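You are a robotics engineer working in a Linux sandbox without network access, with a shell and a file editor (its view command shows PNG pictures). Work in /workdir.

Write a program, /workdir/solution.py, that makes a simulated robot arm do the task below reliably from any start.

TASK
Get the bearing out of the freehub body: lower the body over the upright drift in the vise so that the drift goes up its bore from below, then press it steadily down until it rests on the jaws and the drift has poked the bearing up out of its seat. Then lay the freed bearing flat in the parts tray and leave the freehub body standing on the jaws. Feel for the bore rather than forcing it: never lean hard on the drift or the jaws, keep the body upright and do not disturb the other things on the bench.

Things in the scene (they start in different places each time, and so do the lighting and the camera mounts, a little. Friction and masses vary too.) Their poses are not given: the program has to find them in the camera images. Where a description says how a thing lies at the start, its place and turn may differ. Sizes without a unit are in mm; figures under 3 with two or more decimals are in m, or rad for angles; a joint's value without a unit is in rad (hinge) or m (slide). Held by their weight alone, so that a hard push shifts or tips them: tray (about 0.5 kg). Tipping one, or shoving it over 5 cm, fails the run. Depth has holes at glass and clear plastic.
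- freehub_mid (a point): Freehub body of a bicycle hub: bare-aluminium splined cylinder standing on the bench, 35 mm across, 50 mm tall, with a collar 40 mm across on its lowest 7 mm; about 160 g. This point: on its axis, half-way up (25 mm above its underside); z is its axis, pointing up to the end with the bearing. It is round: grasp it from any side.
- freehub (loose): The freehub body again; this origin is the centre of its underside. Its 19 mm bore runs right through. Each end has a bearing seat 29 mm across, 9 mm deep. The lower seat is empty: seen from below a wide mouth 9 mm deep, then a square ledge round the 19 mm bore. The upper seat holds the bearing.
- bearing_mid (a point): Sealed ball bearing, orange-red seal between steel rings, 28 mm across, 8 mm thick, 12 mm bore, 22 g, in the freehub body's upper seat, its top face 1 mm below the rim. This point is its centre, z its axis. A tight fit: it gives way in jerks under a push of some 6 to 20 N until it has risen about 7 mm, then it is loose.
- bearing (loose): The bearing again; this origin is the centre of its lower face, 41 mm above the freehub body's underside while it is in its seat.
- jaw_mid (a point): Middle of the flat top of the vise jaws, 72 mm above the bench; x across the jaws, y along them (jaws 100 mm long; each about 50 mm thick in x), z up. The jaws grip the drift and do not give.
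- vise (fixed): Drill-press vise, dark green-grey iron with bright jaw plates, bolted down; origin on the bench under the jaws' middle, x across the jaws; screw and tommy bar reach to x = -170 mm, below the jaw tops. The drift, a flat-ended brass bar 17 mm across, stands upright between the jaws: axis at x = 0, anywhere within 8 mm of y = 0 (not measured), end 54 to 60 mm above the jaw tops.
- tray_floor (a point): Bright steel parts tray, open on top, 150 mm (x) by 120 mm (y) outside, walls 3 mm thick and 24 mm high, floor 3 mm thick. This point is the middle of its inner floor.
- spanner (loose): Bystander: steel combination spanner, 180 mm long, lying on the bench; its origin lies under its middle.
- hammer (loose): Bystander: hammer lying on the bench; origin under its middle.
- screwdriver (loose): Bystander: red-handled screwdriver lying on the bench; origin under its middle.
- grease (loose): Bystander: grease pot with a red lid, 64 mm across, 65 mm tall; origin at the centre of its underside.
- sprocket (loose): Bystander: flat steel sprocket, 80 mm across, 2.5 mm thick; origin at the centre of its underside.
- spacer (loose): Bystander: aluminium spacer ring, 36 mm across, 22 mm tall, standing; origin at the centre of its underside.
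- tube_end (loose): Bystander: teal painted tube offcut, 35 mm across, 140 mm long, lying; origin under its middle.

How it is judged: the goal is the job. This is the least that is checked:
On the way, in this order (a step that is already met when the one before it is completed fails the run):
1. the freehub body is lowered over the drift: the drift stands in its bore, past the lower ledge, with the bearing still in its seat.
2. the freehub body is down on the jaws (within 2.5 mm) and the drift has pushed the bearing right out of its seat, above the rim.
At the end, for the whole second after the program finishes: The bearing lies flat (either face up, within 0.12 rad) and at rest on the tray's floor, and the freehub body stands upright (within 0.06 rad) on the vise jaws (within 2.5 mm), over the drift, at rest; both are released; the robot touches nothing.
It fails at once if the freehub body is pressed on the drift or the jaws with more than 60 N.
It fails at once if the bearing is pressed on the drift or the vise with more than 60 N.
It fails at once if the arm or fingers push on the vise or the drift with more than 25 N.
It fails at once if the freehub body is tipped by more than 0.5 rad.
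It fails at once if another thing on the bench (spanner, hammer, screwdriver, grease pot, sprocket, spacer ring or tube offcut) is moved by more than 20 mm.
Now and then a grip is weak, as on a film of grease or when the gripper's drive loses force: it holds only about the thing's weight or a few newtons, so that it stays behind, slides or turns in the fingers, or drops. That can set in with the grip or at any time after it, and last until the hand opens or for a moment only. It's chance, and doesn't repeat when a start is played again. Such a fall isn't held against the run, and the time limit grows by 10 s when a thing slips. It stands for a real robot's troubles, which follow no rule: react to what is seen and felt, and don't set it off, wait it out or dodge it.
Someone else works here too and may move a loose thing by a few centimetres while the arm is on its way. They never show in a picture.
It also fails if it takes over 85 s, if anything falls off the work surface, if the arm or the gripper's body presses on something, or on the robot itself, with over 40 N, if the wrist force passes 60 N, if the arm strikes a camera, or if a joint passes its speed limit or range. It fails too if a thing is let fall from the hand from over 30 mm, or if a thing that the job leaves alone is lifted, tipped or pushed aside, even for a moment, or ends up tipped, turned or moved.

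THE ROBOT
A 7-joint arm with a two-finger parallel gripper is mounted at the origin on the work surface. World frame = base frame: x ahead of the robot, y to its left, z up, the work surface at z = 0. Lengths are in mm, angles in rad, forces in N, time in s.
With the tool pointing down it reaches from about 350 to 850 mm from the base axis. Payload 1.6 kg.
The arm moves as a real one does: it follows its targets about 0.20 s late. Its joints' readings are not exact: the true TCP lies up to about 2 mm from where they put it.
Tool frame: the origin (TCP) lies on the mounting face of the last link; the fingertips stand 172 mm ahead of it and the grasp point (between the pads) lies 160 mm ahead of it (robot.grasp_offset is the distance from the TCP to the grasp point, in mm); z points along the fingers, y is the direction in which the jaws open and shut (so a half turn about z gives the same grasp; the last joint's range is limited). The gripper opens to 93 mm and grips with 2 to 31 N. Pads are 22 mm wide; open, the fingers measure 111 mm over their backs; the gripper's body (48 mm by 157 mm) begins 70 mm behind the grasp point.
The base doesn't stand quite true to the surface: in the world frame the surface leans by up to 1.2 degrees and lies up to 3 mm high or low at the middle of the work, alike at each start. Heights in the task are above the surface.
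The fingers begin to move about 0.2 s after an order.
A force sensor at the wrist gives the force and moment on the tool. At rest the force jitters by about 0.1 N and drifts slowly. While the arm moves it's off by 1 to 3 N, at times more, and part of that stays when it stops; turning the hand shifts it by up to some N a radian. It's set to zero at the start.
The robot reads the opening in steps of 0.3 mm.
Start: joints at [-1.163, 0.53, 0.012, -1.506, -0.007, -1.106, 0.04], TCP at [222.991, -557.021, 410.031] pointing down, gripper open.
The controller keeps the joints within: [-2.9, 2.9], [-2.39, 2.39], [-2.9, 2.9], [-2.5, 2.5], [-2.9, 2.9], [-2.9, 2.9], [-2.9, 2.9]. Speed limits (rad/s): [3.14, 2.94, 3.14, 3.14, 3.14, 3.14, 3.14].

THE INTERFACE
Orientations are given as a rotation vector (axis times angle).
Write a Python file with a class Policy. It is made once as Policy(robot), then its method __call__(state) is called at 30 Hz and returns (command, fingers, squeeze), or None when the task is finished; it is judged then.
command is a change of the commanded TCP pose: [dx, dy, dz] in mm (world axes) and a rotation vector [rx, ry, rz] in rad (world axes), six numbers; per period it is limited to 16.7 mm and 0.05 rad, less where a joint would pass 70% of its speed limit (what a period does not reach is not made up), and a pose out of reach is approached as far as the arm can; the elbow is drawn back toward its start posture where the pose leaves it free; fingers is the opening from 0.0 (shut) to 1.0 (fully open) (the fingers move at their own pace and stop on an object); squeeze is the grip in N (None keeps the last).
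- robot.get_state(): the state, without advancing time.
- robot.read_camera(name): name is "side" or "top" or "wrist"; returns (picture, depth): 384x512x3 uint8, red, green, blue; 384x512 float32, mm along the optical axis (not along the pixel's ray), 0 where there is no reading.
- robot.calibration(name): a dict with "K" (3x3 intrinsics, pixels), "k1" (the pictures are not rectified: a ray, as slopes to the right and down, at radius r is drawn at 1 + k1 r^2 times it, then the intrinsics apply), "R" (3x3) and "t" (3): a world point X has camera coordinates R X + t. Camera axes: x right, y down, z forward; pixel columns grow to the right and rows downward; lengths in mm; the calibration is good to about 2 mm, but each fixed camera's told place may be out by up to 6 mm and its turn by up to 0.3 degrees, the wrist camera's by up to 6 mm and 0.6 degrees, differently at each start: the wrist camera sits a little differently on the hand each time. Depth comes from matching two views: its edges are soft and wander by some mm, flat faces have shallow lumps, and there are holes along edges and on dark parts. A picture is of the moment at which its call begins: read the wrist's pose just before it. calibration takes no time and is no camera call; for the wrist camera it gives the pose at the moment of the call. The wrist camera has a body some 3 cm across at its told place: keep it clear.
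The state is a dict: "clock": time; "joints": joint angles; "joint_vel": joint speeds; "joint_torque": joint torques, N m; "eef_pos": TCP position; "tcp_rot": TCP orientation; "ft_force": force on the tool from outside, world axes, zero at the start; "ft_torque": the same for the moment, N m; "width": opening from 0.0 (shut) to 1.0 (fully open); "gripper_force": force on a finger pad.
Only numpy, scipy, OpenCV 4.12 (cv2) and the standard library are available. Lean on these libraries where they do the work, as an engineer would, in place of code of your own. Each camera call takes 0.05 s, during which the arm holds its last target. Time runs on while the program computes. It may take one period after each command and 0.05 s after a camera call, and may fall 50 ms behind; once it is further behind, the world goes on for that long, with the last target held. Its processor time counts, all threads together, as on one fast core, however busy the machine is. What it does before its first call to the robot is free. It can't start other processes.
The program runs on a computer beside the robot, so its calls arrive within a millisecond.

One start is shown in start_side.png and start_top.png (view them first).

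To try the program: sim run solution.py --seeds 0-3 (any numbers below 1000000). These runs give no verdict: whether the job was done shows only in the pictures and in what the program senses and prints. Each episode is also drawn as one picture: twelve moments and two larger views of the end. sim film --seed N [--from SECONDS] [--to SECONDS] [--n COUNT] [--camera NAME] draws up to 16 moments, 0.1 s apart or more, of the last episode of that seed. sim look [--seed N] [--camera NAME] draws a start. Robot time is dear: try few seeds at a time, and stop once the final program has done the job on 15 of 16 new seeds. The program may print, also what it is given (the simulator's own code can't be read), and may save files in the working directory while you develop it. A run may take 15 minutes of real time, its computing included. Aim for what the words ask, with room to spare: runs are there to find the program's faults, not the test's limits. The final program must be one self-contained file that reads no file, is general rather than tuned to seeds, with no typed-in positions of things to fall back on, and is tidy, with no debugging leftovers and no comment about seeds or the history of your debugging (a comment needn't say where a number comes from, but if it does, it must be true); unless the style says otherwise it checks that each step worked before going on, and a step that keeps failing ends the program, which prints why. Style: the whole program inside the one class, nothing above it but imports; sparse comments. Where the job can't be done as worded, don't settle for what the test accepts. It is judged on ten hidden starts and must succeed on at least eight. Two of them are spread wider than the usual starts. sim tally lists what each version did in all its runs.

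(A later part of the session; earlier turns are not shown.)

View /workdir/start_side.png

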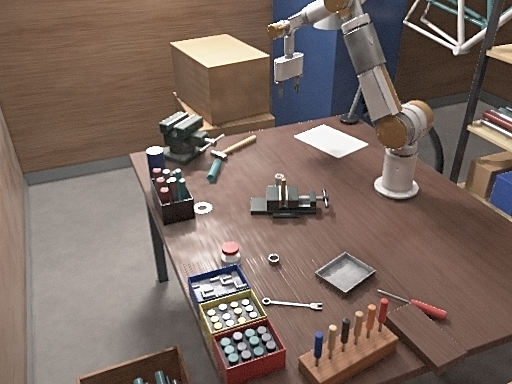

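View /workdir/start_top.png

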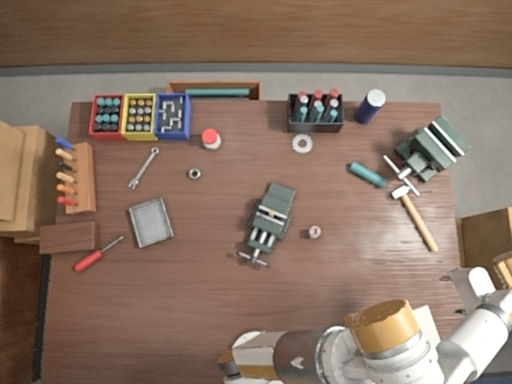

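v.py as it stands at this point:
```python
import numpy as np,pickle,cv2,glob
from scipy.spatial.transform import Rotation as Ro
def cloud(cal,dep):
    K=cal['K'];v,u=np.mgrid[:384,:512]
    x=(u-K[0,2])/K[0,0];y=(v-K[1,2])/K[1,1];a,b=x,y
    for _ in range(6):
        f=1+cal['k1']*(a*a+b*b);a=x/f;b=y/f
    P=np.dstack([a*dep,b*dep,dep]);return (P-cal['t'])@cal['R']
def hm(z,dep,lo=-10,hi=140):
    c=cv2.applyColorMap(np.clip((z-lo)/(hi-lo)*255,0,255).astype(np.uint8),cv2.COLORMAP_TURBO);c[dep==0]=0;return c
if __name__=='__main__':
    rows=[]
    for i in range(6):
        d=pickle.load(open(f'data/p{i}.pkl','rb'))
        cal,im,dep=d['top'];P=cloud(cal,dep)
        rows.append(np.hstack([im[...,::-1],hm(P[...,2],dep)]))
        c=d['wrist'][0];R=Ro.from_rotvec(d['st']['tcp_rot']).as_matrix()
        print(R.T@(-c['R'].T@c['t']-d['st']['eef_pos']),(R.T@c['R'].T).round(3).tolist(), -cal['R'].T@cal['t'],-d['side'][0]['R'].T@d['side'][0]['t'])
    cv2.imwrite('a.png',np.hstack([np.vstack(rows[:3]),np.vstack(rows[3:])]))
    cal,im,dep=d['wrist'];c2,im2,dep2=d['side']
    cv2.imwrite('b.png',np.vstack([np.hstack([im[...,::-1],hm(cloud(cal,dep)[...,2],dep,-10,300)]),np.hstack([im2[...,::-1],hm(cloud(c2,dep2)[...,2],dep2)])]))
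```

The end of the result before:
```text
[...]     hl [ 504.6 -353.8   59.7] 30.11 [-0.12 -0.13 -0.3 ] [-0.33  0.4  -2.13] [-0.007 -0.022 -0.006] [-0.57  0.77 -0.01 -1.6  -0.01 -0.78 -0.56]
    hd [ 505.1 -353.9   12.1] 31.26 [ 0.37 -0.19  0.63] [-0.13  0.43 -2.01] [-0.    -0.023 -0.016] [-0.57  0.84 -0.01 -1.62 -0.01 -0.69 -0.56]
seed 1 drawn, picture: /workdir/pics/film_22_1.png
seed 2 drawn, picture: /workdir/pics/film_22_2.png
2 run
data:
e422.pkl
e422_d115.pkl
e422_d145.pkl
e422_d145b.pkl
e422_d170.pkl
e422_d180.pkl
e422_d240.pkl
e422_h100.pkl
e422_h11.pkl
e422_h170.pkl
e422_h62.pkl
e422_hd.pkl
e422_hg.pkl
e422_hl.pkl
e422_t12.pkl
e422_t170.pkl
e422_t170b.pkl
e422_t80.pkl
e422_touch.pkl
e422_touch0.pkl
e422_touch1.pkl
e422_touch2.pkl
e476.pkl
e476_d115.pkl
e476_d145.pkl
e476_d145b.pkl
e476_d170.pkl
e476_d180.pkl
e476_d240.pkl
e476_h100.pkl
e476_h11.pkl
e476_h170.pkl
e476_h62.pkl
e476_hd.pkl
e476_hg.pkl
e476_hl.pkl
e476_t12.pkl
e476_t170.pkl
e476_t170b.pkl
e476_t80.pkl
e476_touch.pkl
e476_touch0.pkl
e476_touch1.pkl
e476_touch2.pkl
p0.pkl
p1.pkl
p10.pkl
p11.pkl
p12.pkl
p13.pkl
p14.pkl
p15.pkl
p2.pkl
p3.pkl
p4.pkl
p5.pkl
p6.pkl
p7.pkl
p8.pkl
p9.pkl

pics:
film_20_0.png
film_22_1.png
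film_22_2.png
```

```bash
cd /workdir; cat > w.py <<'E'
from v import *
import sys
for e,o in(('476','a'),('422','b')):
    rows=[]
    for grp in(('d240','d180','d145','d115'),('h170','h62','hl','t170')):
        L=[pickle.load(open(f'data/e{e}_{n}.pkl','rb')) for n in grp]
        rows.append(np.hstack([l[1][...,::-1] for l in L]))
        rows.append(np.hstack([hm(np.nan_to_num(l[2][...,2]),np.isfinite(l[2][...,2]),-10,140 if grp[0][0]=='d' else 70) for l in L]))
    cv2.imwrite(o+'.png',np.vstack(rows))
    for n in('t170','t80','t12','touch'):
        ps,im,P,eye,r=pickle.load(open(f'data/e{e}_{n}.pkl','rb'))
        d=np.linalg.norm(P[...,:2]-ps[0][:2]-[10,0],axis=2)
        print(n,ps[0],np.median(P[(d<30)&(P[...,2]<15),2]),np.median(P[(d>100)&(d<200)&(P[...,2]<15),2]))
E
python3 w.py
```

View /workdir/a.png

View /workdir/b.png

```text
t170 [ 599.07274413 -200.79685312  170.56762494] 10.069458 7.0729675
t80 [ 599.4199938  -201.361953     81.05344271] 9.657745 6.6417236
t12 [ 599.55106946 -201.3531227    13.00925471] 9.361244 6.2940063
touch [ 599.15824489 -201.23695812    8.09058366] 9.356026 6.2557373
t170 [476.14936348 395.55575561 170.36265284] 3.499878 0.6264038
t80 [476.33017308 395.94862762  81.0399192 ] 3.3470688 0.5887222
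t12 [476.24642715 395.95661778  13.00053806] 3.2625046 0.49693298
touch [476.12831441 395.83383192   2.06880668] 3.2804718 0.41755676
```

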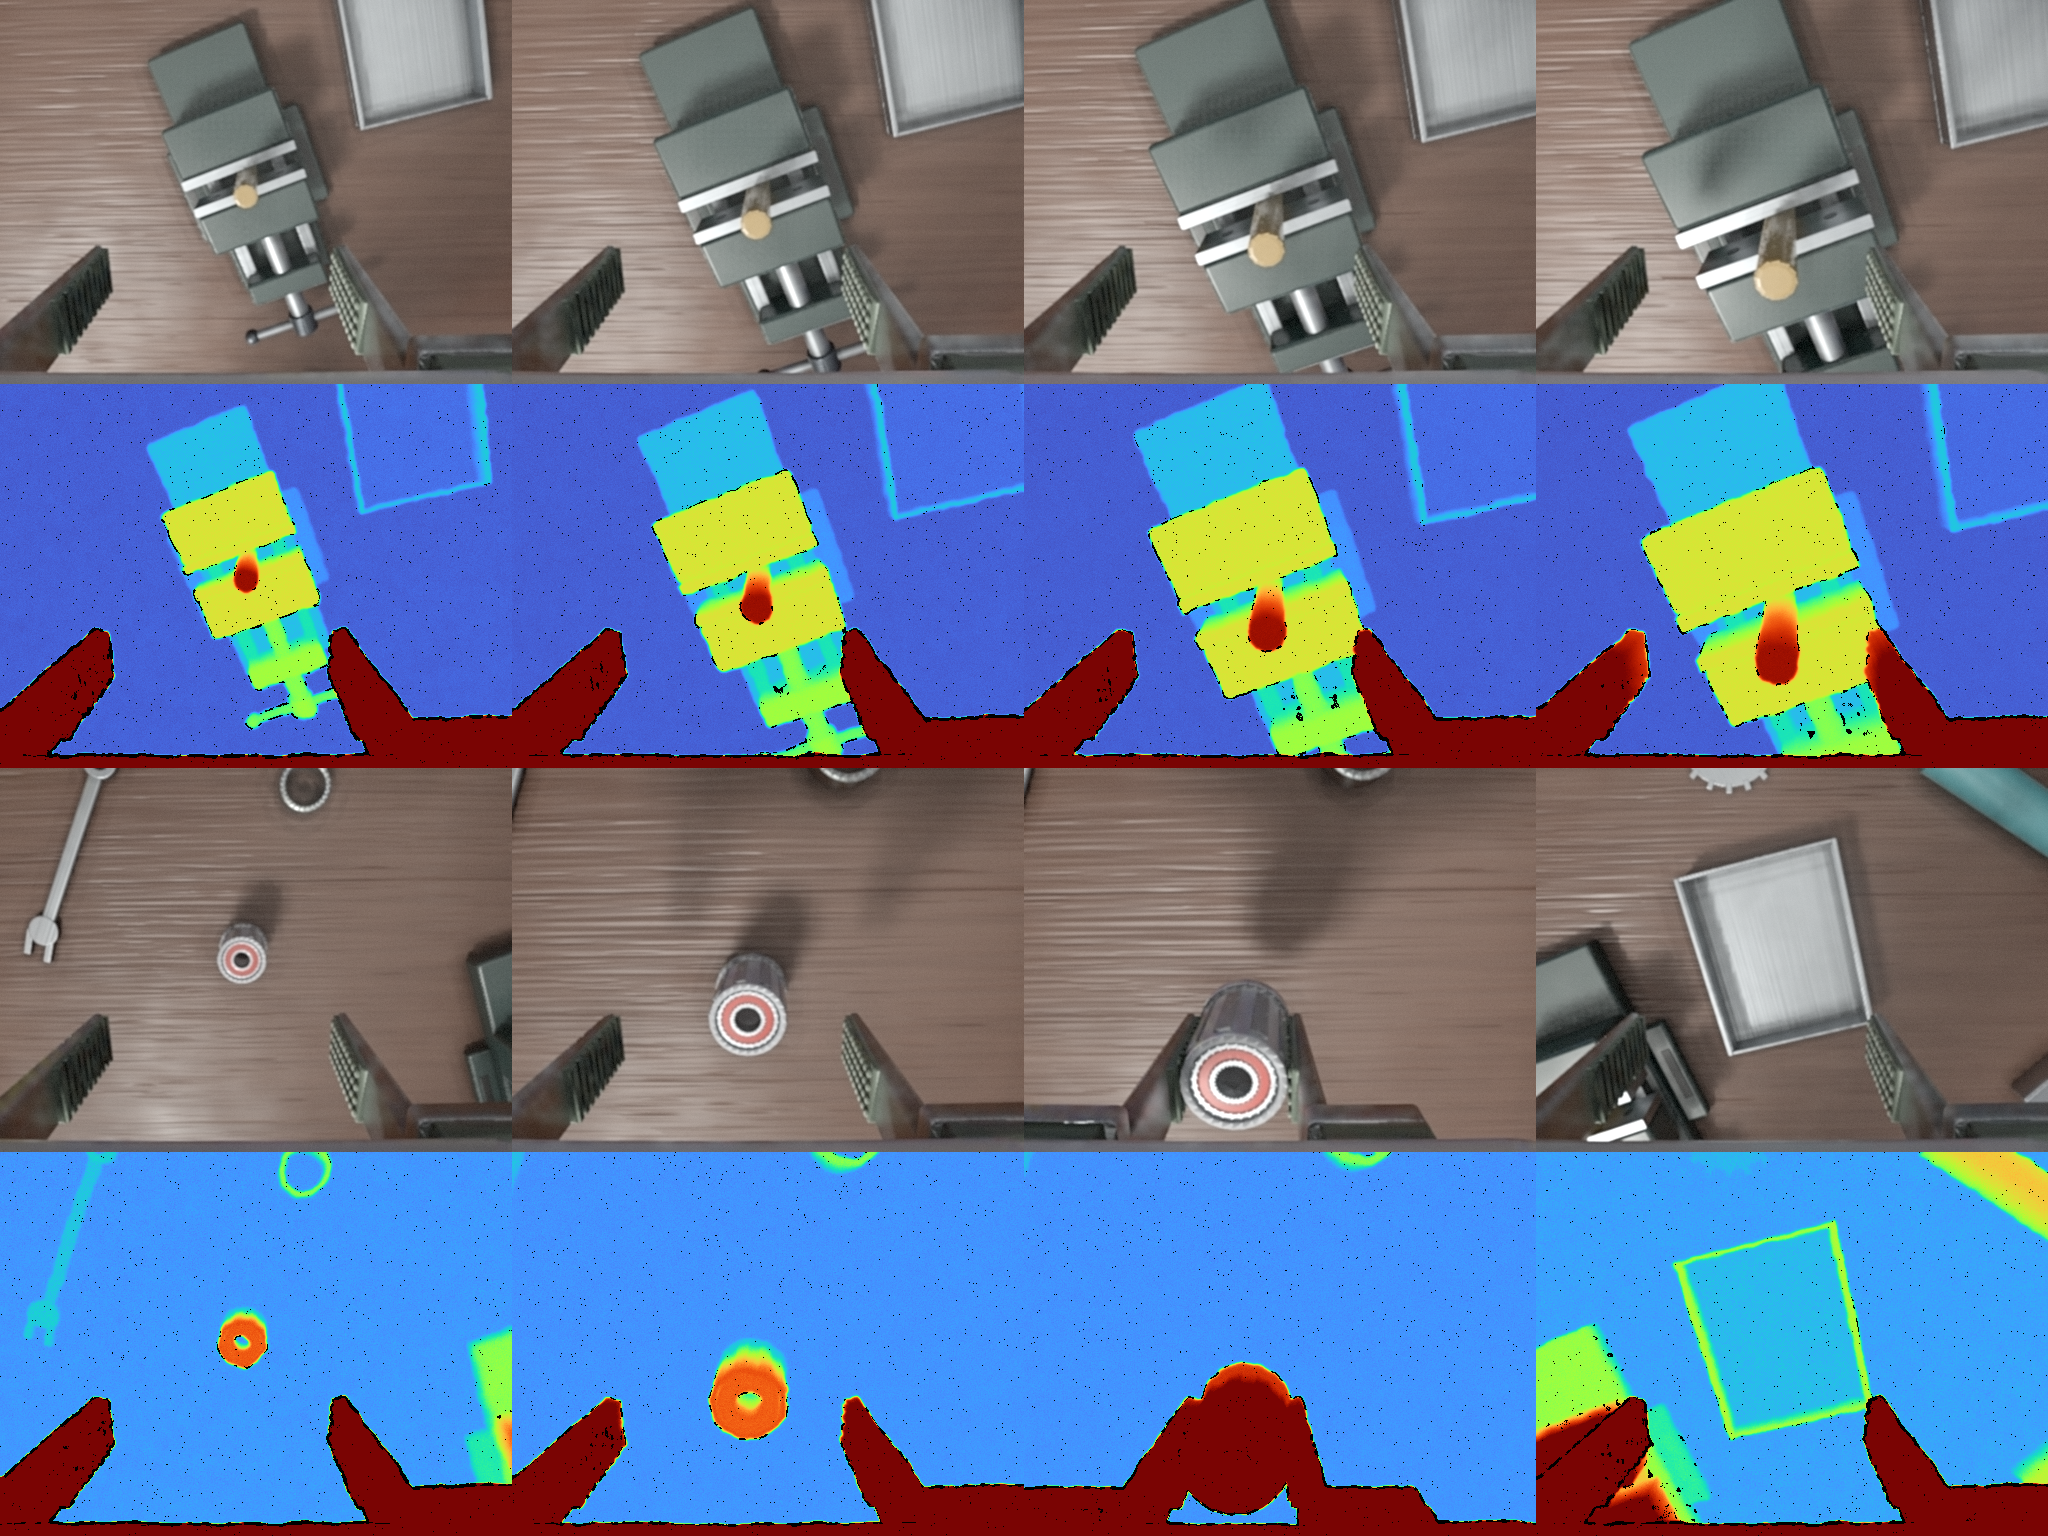

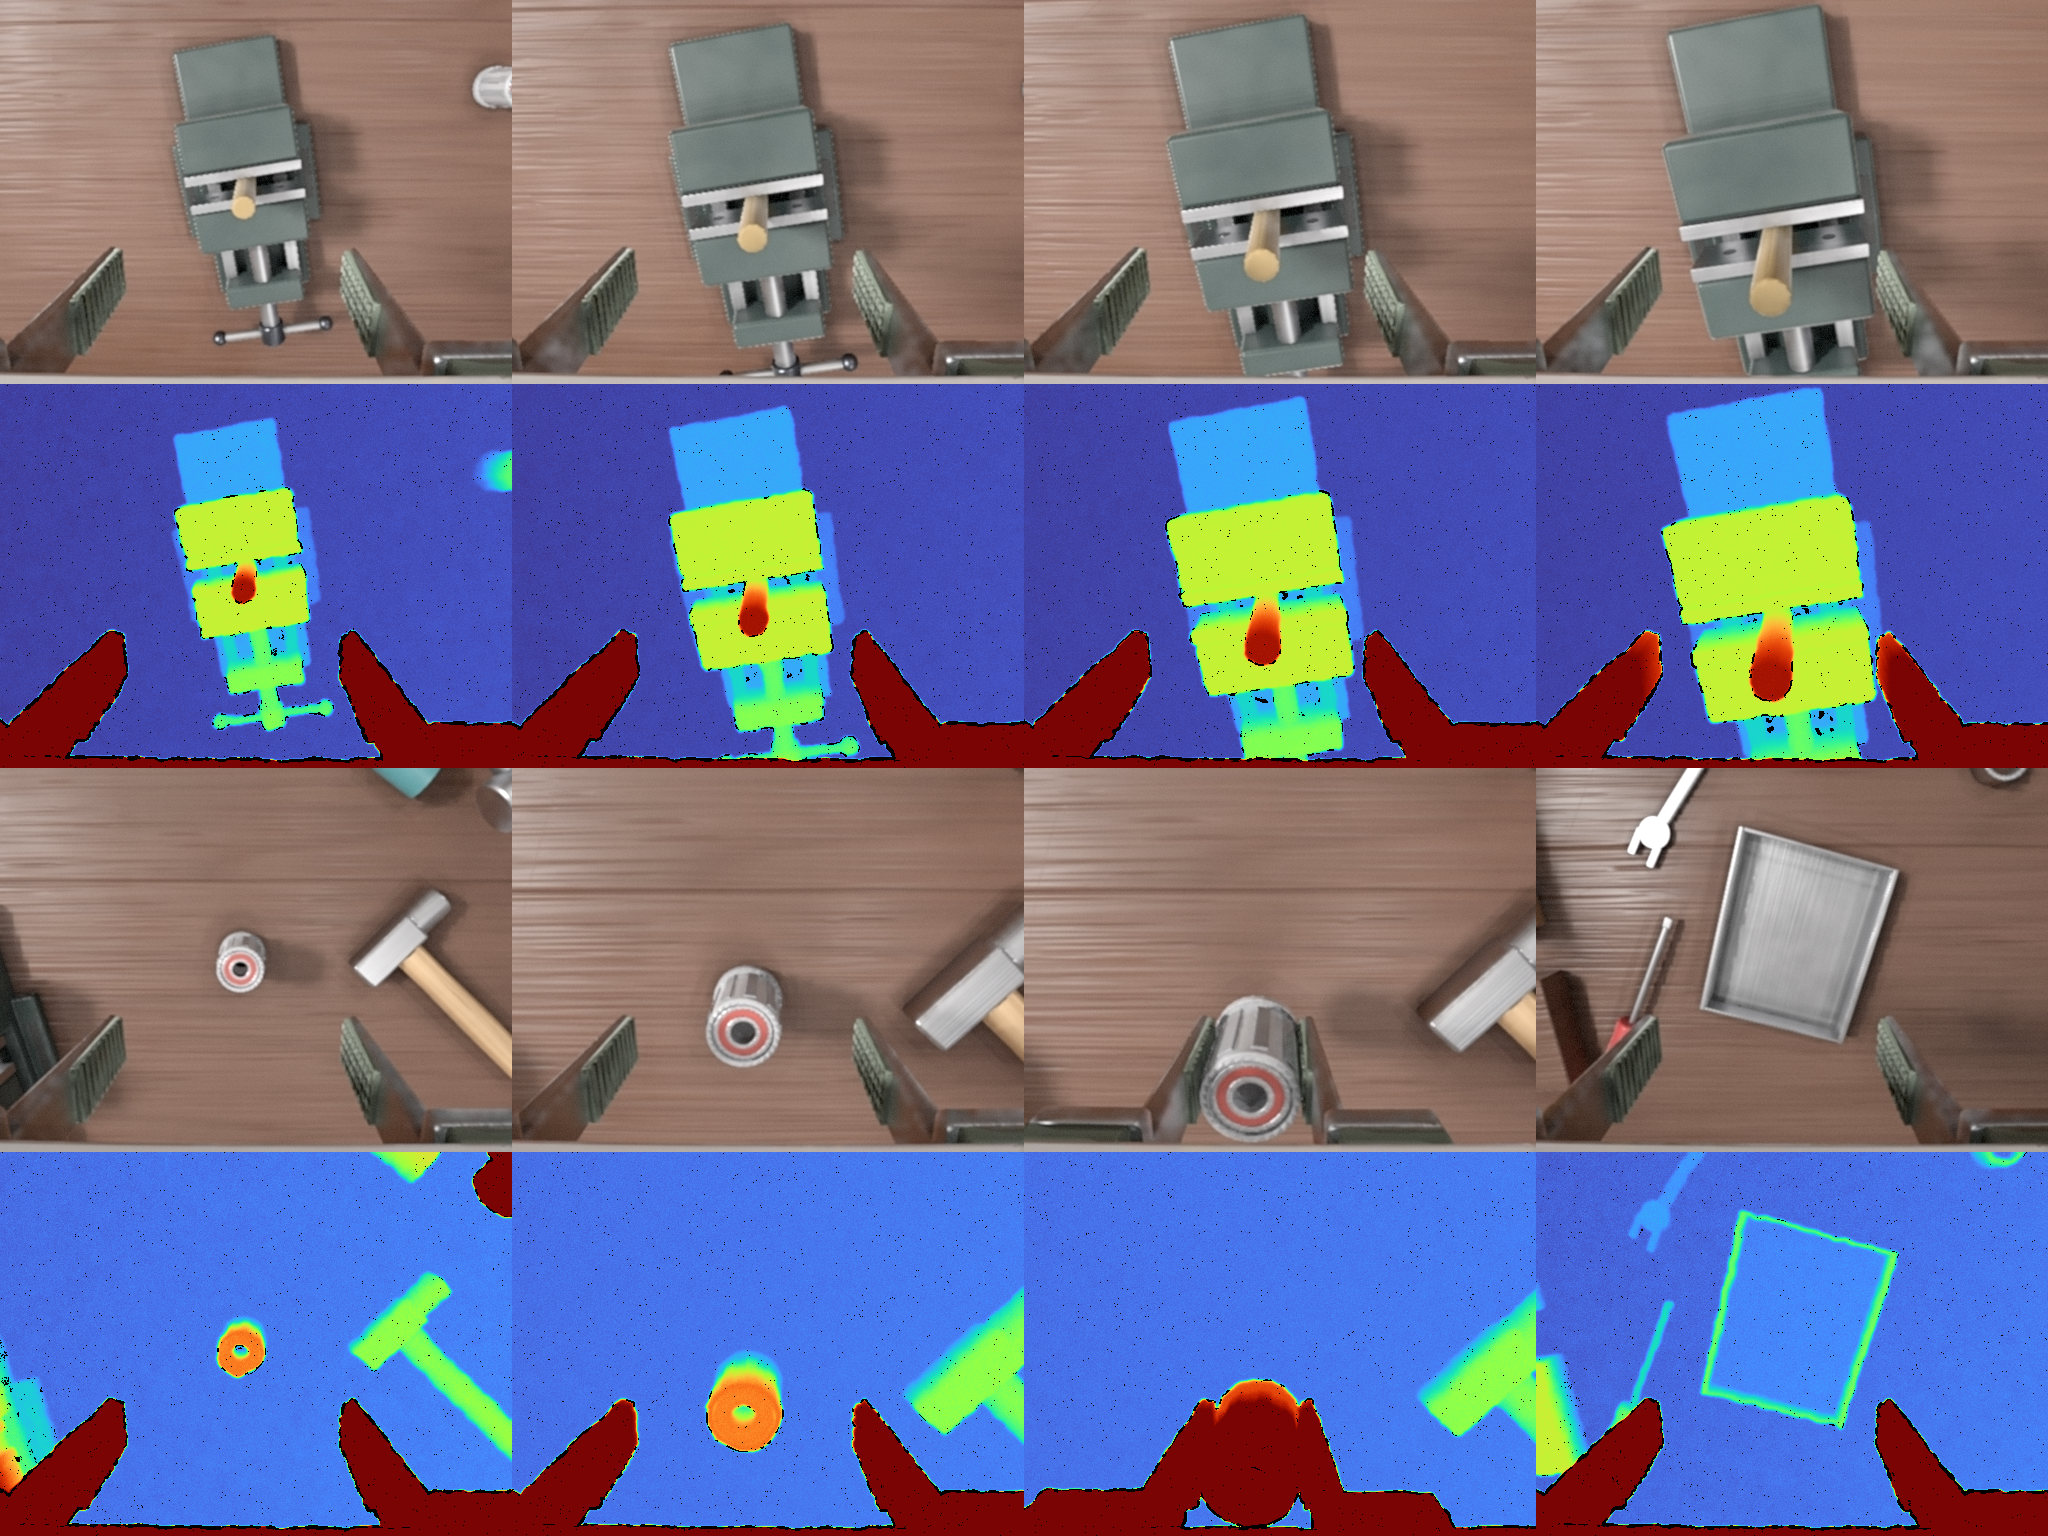

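```bash
cd /workdir; cat > r.py <<'E'
from v import *
from scipy.optimize import least_squares
np.set_printoptions(precision=2,suppress=True,linewidth=200)
L=pickle.load(open('data/e476.pkl','rb'))['log']
for a,b,s in((6.9,8.1,2),(11.1,14.2,3),(23.6,26.4,2)):
    print(L[(L[:,0]>a)&(L[:,0]<b)][::s][:,[0,3,6,7,8,9,10,11,13]])
for e in('476','422'):
    for n in('h170','h100','h62','h11','hg','hl'):
        ps,im,P,eye,r=pickle.load(open(f'data/e{e}_{n}.pkl','rb'));f=im.astype(float);red=f[...,0]-f[...,1]
        m=(red>50)&(np.linalg.norm(P[...,:2]-ps[0][:2],axis=2)<25)&(P[...,2]>40)
        z=np.median(P[m,2]);xy=eye[:2]+r[...,:2]*((z-eye[2])/r[...,2:]);c=xy[m].mean(0);d=np.linalg.norm(xy-c,axis=2)
        k=(d>8.5)&(d<15.5)&(abs(P[...,2]-z)<3);w=np.linalg.lstsq(np.c_[P[k,:2]-c,np.ones(k.sum())],P[k,2],rcond=None)[0]
        print(e,n,c,z,w[:2]*100,np.nanmedian(P[(d>60)&(d<90)&(P[...,2]<20),2]))
        if n=='hl':
            print(np.array([red[abs(d-q)<.25].mean() for q in np.arange(5,18,.5)]).round())
            print(np.array([np.nanmedian(P[abs(d-q)<.25,2])-z for q in np.arange(5,18,.5)]).round(1))
ps,im,P,eye,r=pickle.load(open(f'data/e476_d115.pkl','rb'));ps,im2,P,eye,r=pickle.load(open(f'data/e422_d115.pkl','rb'))
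cv2.imwrite('a.png',cv2.resize(np.hstack([im[210:330,180:300,::-1],im2[210:330,180:300,::-1]]),None,fx=6,fy=6))
E
python3 r.py
```

View /workdir/a.png

```text
[[  6.96 117.09 115.46   0.69   2.     0.12   0.02  -0.03   1.  ]
 [  7.03 123.05 115.39   0.63   1.84   0.06   0.01   0.     1.  ]
 [  7.09 131.98 115.75   0.83   1.78  -0.3    0.01  -0.01   1.  ]
 [  7.16 142.5  117.75   0.45   2.21  -0.81   0.01  -0.02   1.  ]
 [  7.22 153.02 122.77   0.5    1.35  -1.12   0.01   0.     1.  ]
 [  7.29 161.95 130.86   0.61   0.98  -0.56   0.01  -0.01   1.  ]
 [  7.36 167.91 140.86  -0.23   1.53   0.29   0.02  -0.03   1.  ]
 [  7.42 170.   150.91   0.41   1.64   0.16   0.01  -0.01   1.  ]
 [  7.49 170.   159.63   0.71   1.56   0.8    0.02  -0.01   1.  ]
 [  7.56 170.   165.68   0.52   1.5    0.4    0.01  -0.01   1.  ]
 [  7.62 170.   168.58   0.6    1.86   0.15   0.01  -0.01   1.  ]
 [  7.69 170.   169.31   0.68   1.52  -0.2    0.01  -0.01   1.  ]
 [  7.76 170.   169.48   0.79   1.44   0.1    0.01  -0.01   1.  ]
 [  7.83 170.   169.55   0.82   1.92   0.22   0.01  -0.02   1.  ]
 [  7.89 170.   169.68   0.85   1.62  -0.01   0.    -0.03   1.  ]
 [  7.96 170.   169.78   0.81   1.58  -0.14   0.02  -0.     1.  ]
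 [  8.03 170.   169.89   0.68   1.83  -0.01   0.01  -0.02   1.  ]]
[[11.14 77.95 80.95  0.9   1.74 -0.01  0.02 -0.01  1.  ]
 [11.24 67.85 80.48  0.66  1.88  0.09  0.01 -0.02  1.  ]
 [11.34 51.9  77.58  0.61  2.1   0.63  0.02 -0.02  0.96]
 [11.44 34.37 68.64  0.6   1.08  0.33  0.02 -0.01  0.7 ]
 [11.54 19.95 53.64  0.04  1.4   0.51  0.01 -0.01  0.4 ]
 [11.64 12.52 36.47  0.55  1.23 -0.07  0.   -0.02  0.31]
 [11.74 12.   22.11  0.98  1.43 -0.25  0.01 -0.02  0.3 ]
 [11.84 12.   14.39  0.44  1.34  0.02  0.01 -0.01  0.3 ]
 [11.94 12.   12.94  0.72  1.5   0.1   0.01 -0.01  0.3 ]
 [12.04 12.   12.94  0.97  1.52  0.11  0.01 -0.02  0.3 ]
 [12.14 12.   12.98  0.56  1.65  0.02  0.02 -0.02  0.3 ]
 [12.24 12.   12.99  0.7   1.53  0.28  0.02 -0.01  0.3 ]
 [12.39 11.7  12.97  0.87  1.51  0.05  0.01 -0.02  0.3 ]
 [12.49 11.25 12.8   0.65  1.65  0.41  0.01 -0.02  0.3 ]
 [12.59 10.8  12.34  0.77  2.03  0.29  0.02 -0.01  0.3 ]
 [12.69 10.35 11.68  0.49  1.89  0.55  0.01 -0.01  0.3 ]
 [12.79  9.9  11.14  0.49  1.83  0.34  0.02 -0.01  0.3 ]
 [12.89  9.45 10.63  0.73  1.69  0.13  0.02 -0.02  0.3 ]
 [12.99  9.   10.2   0.8   1.71  0.31  0.01 -0.01  0.3 ]
 [13.09  8.55  9.8   0.77  1.95  0.11  0.   -0.02  0.3 ]
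 [13.19  8.1   9.31  0.57  1.73  0.09  0.01 -0.02  0.3 ]
 [13.29  7.65  8.86  0.61  1.86  0.29  0.01 -0.01  0.3 ]
 [13.39  7.2   8.42  0.65  1.83  0.13  0.01 -0.02  0.3 ]
 [13.49  6.9   8.08  0.33  2.53  5.51  0.1   0.06  0.3 ]
 [13.59  6.9   8.05 -0.35  2.66  6.52  0.17  0.21  0.3 ]
 [13.69  6.9   8.06 -0.73  3.02  7.81  0.2   0.26  0.3 ]
 [13.79  6.9   8.06 -0.78  3.15  7.74  0.21  0.28  0.3 ]
 [13.89  6.9   8.07 -0.78  3.05  8.03  0.22  0.27  0.3 ]
 [13.99  6.9   8.06 -0.65  3.    7.99  0.22  0.28  0.3 ]
 [14.09  6.9   8.06 -0.95  2.99  8.42  0.22  0.26  0.3 ]
 [14.19  6.6   8.09 -0.87  3.03  8.39  0.21  0.26  0.3 ]]
[[23.62 11.   11.65  0.78  1.62  0.32  0.01 -0.02  1.  ]
 [23.74 11.   11.67  0.7   1.69  0.07  0.01 -0.03  1.  ]
 [23.81 11.   11.66  0.79  1.71  0.25  0.01 -0.02  1.  ]
 [23.88 11.   11.66  0.8   1.87  0.29  0.02 -0.02  1.  ]
 [23.94 11.   11.68  1.05  1.76  0.03  0.01 -0.01  0.96]
 [24.01 11.   11.64  0.71  1.76  0.3   0.02 -0.02  0.8 ]
 [24.07 11.   11.55  0.64  1.74  0.13  0.01 -0.02  0.6 ]
 [24.14 11.   11.51 -0.1   1.48  4.08  0.11  0.05  0.39]
 [24.21 11.   11.54  0.86  1.41  4.26 -0.06 -0.06  0.38]
 [24.27 11.   11.54  0.92  1.37  4.4  -0.07 -0.07  0.38]
 [24.34 11.   11.54  0.85  1.61  4.13 -0.03 -0.05  0.38]
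 [24.41 11.   11.53  0.73  1.36  4.21 -0.07 -0.04  0.38]
 [24.48 11.   11.56  0.22  1.02  5.25 -0.11  0.06  0.38]
 [24.54 11.   11.49  0.03  1.02  5.85 -0.13  0.09  0.38]
 [24.61 11.   11.54  0.15  1.02  5.91 -0.13  0.1   0.38]
 [24.68 11.   11.52  0.03  1.06  5.63 -0.12  0.09  0.38]
 [24.74 11.   11.52  0.2   1.04  5.86 -0.12  0.09  0.38]
 [24.81 11.   11.54  0.18  1.09  5.85 -0.13  0.1   0.38]
 [24.88 11.   11.54 -0.11  1.1   5.72 -0.13  0.1   0.38]
 [24.94 11.   11.54 -0.03  1.05  5.79 -0.12  0.11  0.38]
 [25.01 11.   11.52  0.14  0.95  5.82 -0.14  0.1   0.38]
 [25.07 11.   11.53  0.03  1.06  5.92 -0.13  0.11  0.38]
 [25.14 11.   11.54 -0.06  0.99  5.89 -0.14  0.11  0.38]
 [25.21 11.54 11.49 -0.11  1.01  5.94 -0.14  0.12  0.38]
 [25.32 15.68 11.54  0.21  0.96  5.65 -0.13  0.11  0.38]
 [25.39 23.25 11.54  0.81  1.26  3.65 -0.09 -0.09  0.38]
 [25.46 32.94 11.93  0.78  1.67 -2.57  0.01 -0.02  0.38]
 [25.52 43.07 14.56  0.66  1.54 -3.29  0.01  0.01  0.38]
 [25.59 51.89 20.82  0.34  1.74 -2.94  0.01  0.01  0.38]
 [25.66 57.88 30.24  0.7   1.56 -2.58  0.02 -0.01  0.38]
 [25.73 60.   40.76  0.96  1.08 -2.14  0.01 -0.01  0.38]
 [25.79 60.   50.13  0.5   1.67 -2.02  0.01 -0.01  0.38]
 [25.86 60.   56.55  0.86  1.93 -1.21  0.02 -0.02  0.38]
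 [25.93 60.   59.46  1.11  1.97 -1.48  0.02 -0.    0.38]
 [25.99 60.   59.86  0.66  1.6  -2.02  0.02  0.    0.38]
 [26.06 60.   59.78  1.23  1.51 -2.21  0.01  0.    0.38]
 [26.12 60.   59.65  0.87  1.77 -2.22  0.01 -0.    0.38]
 [26.19 60.   59.64  0.61  1.59 -2.28  0.01 -0.    0.38]
 [26.26 60.   59.69  0.87  1.71 -2.22  0.01 -0.    0.38]
 [26.32 60.   59.72  0.97  1.73 -2.11  0.   -0.    0.38]]
476 h170 [589.69 221.8 ] 54.172226 [ 0.82 -0.14] 5.738327
476 h100 [590.06 221.77] 53.85727 [0.97 0.28] 5.4212494
476 h62 [590.21 221.59] 53.67653 [ 1.66 -0.46] 5.2126007
476 h11 [590.49 221.21] 53.442696 [ 2.1  -1.51] 4.9186935
476 hg [591.17 225.51] 53.33062 [ 2.19 -1.04] 4.9192505
476 hl [590.32 226.99] 101.51254 [ 2.02 -1.86] 5.1604004
[-2. -2. -1.  3. 12. 23. 34. 47. 56. 62. 62. 54. 43. 32. 21. 12.  5. -0. -2. -2. -2. -2. -1. -1. -0.  0.]
[-3.3 -1.5 -0.3  0.2  0.3  0.5  0.2  0.1  0.1  0.1  0.   0.   0.1  0.2  0.3  0.4  0.4  0.4  0.5  0.7  0.9  1.   0.9  0.7  0.5 -0.8]
422 h170 [ 501.64 -352.68] 50.36844 [ 1.15 -0.3 ] 1.6231232
422 h100 [ 501.43 -352.16] 50.078583 [1.17 0.04] 1.5069427
422 h62 [ 501.98 -352.43] 50.032745 [ 2.26 -0.36] 1.4428635
422 h11 [ 501.67 -352.05] 49.92566 [ 2.96 -1.04] 1.3615189
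422 hg [ 501.72 -353.5 ] 49.927727 [ 3.07 -0.33] 1.3843918
422 hl [ 501.39 -353.39] 98.15329 [ 2.82 -0.35] 1.4470062
[ 2.  2.  2.  4.  8. 17. 31. 48. 63. 73. 75. 71. 59. 41. 24. 12.  5.  3.  2.  1.  1.  1.  2.  2.  2.  3.]
[-3.3 -1.3 -0.1  0.1  0.4  0.4  0.3  0.2  0.  -0.  -0.  -0.   0.1  0.2  0.1  0.3  0.3  0.3  0.4  0.7  0.9  1.2  1.1  0.9 -0.  -1.5]
```

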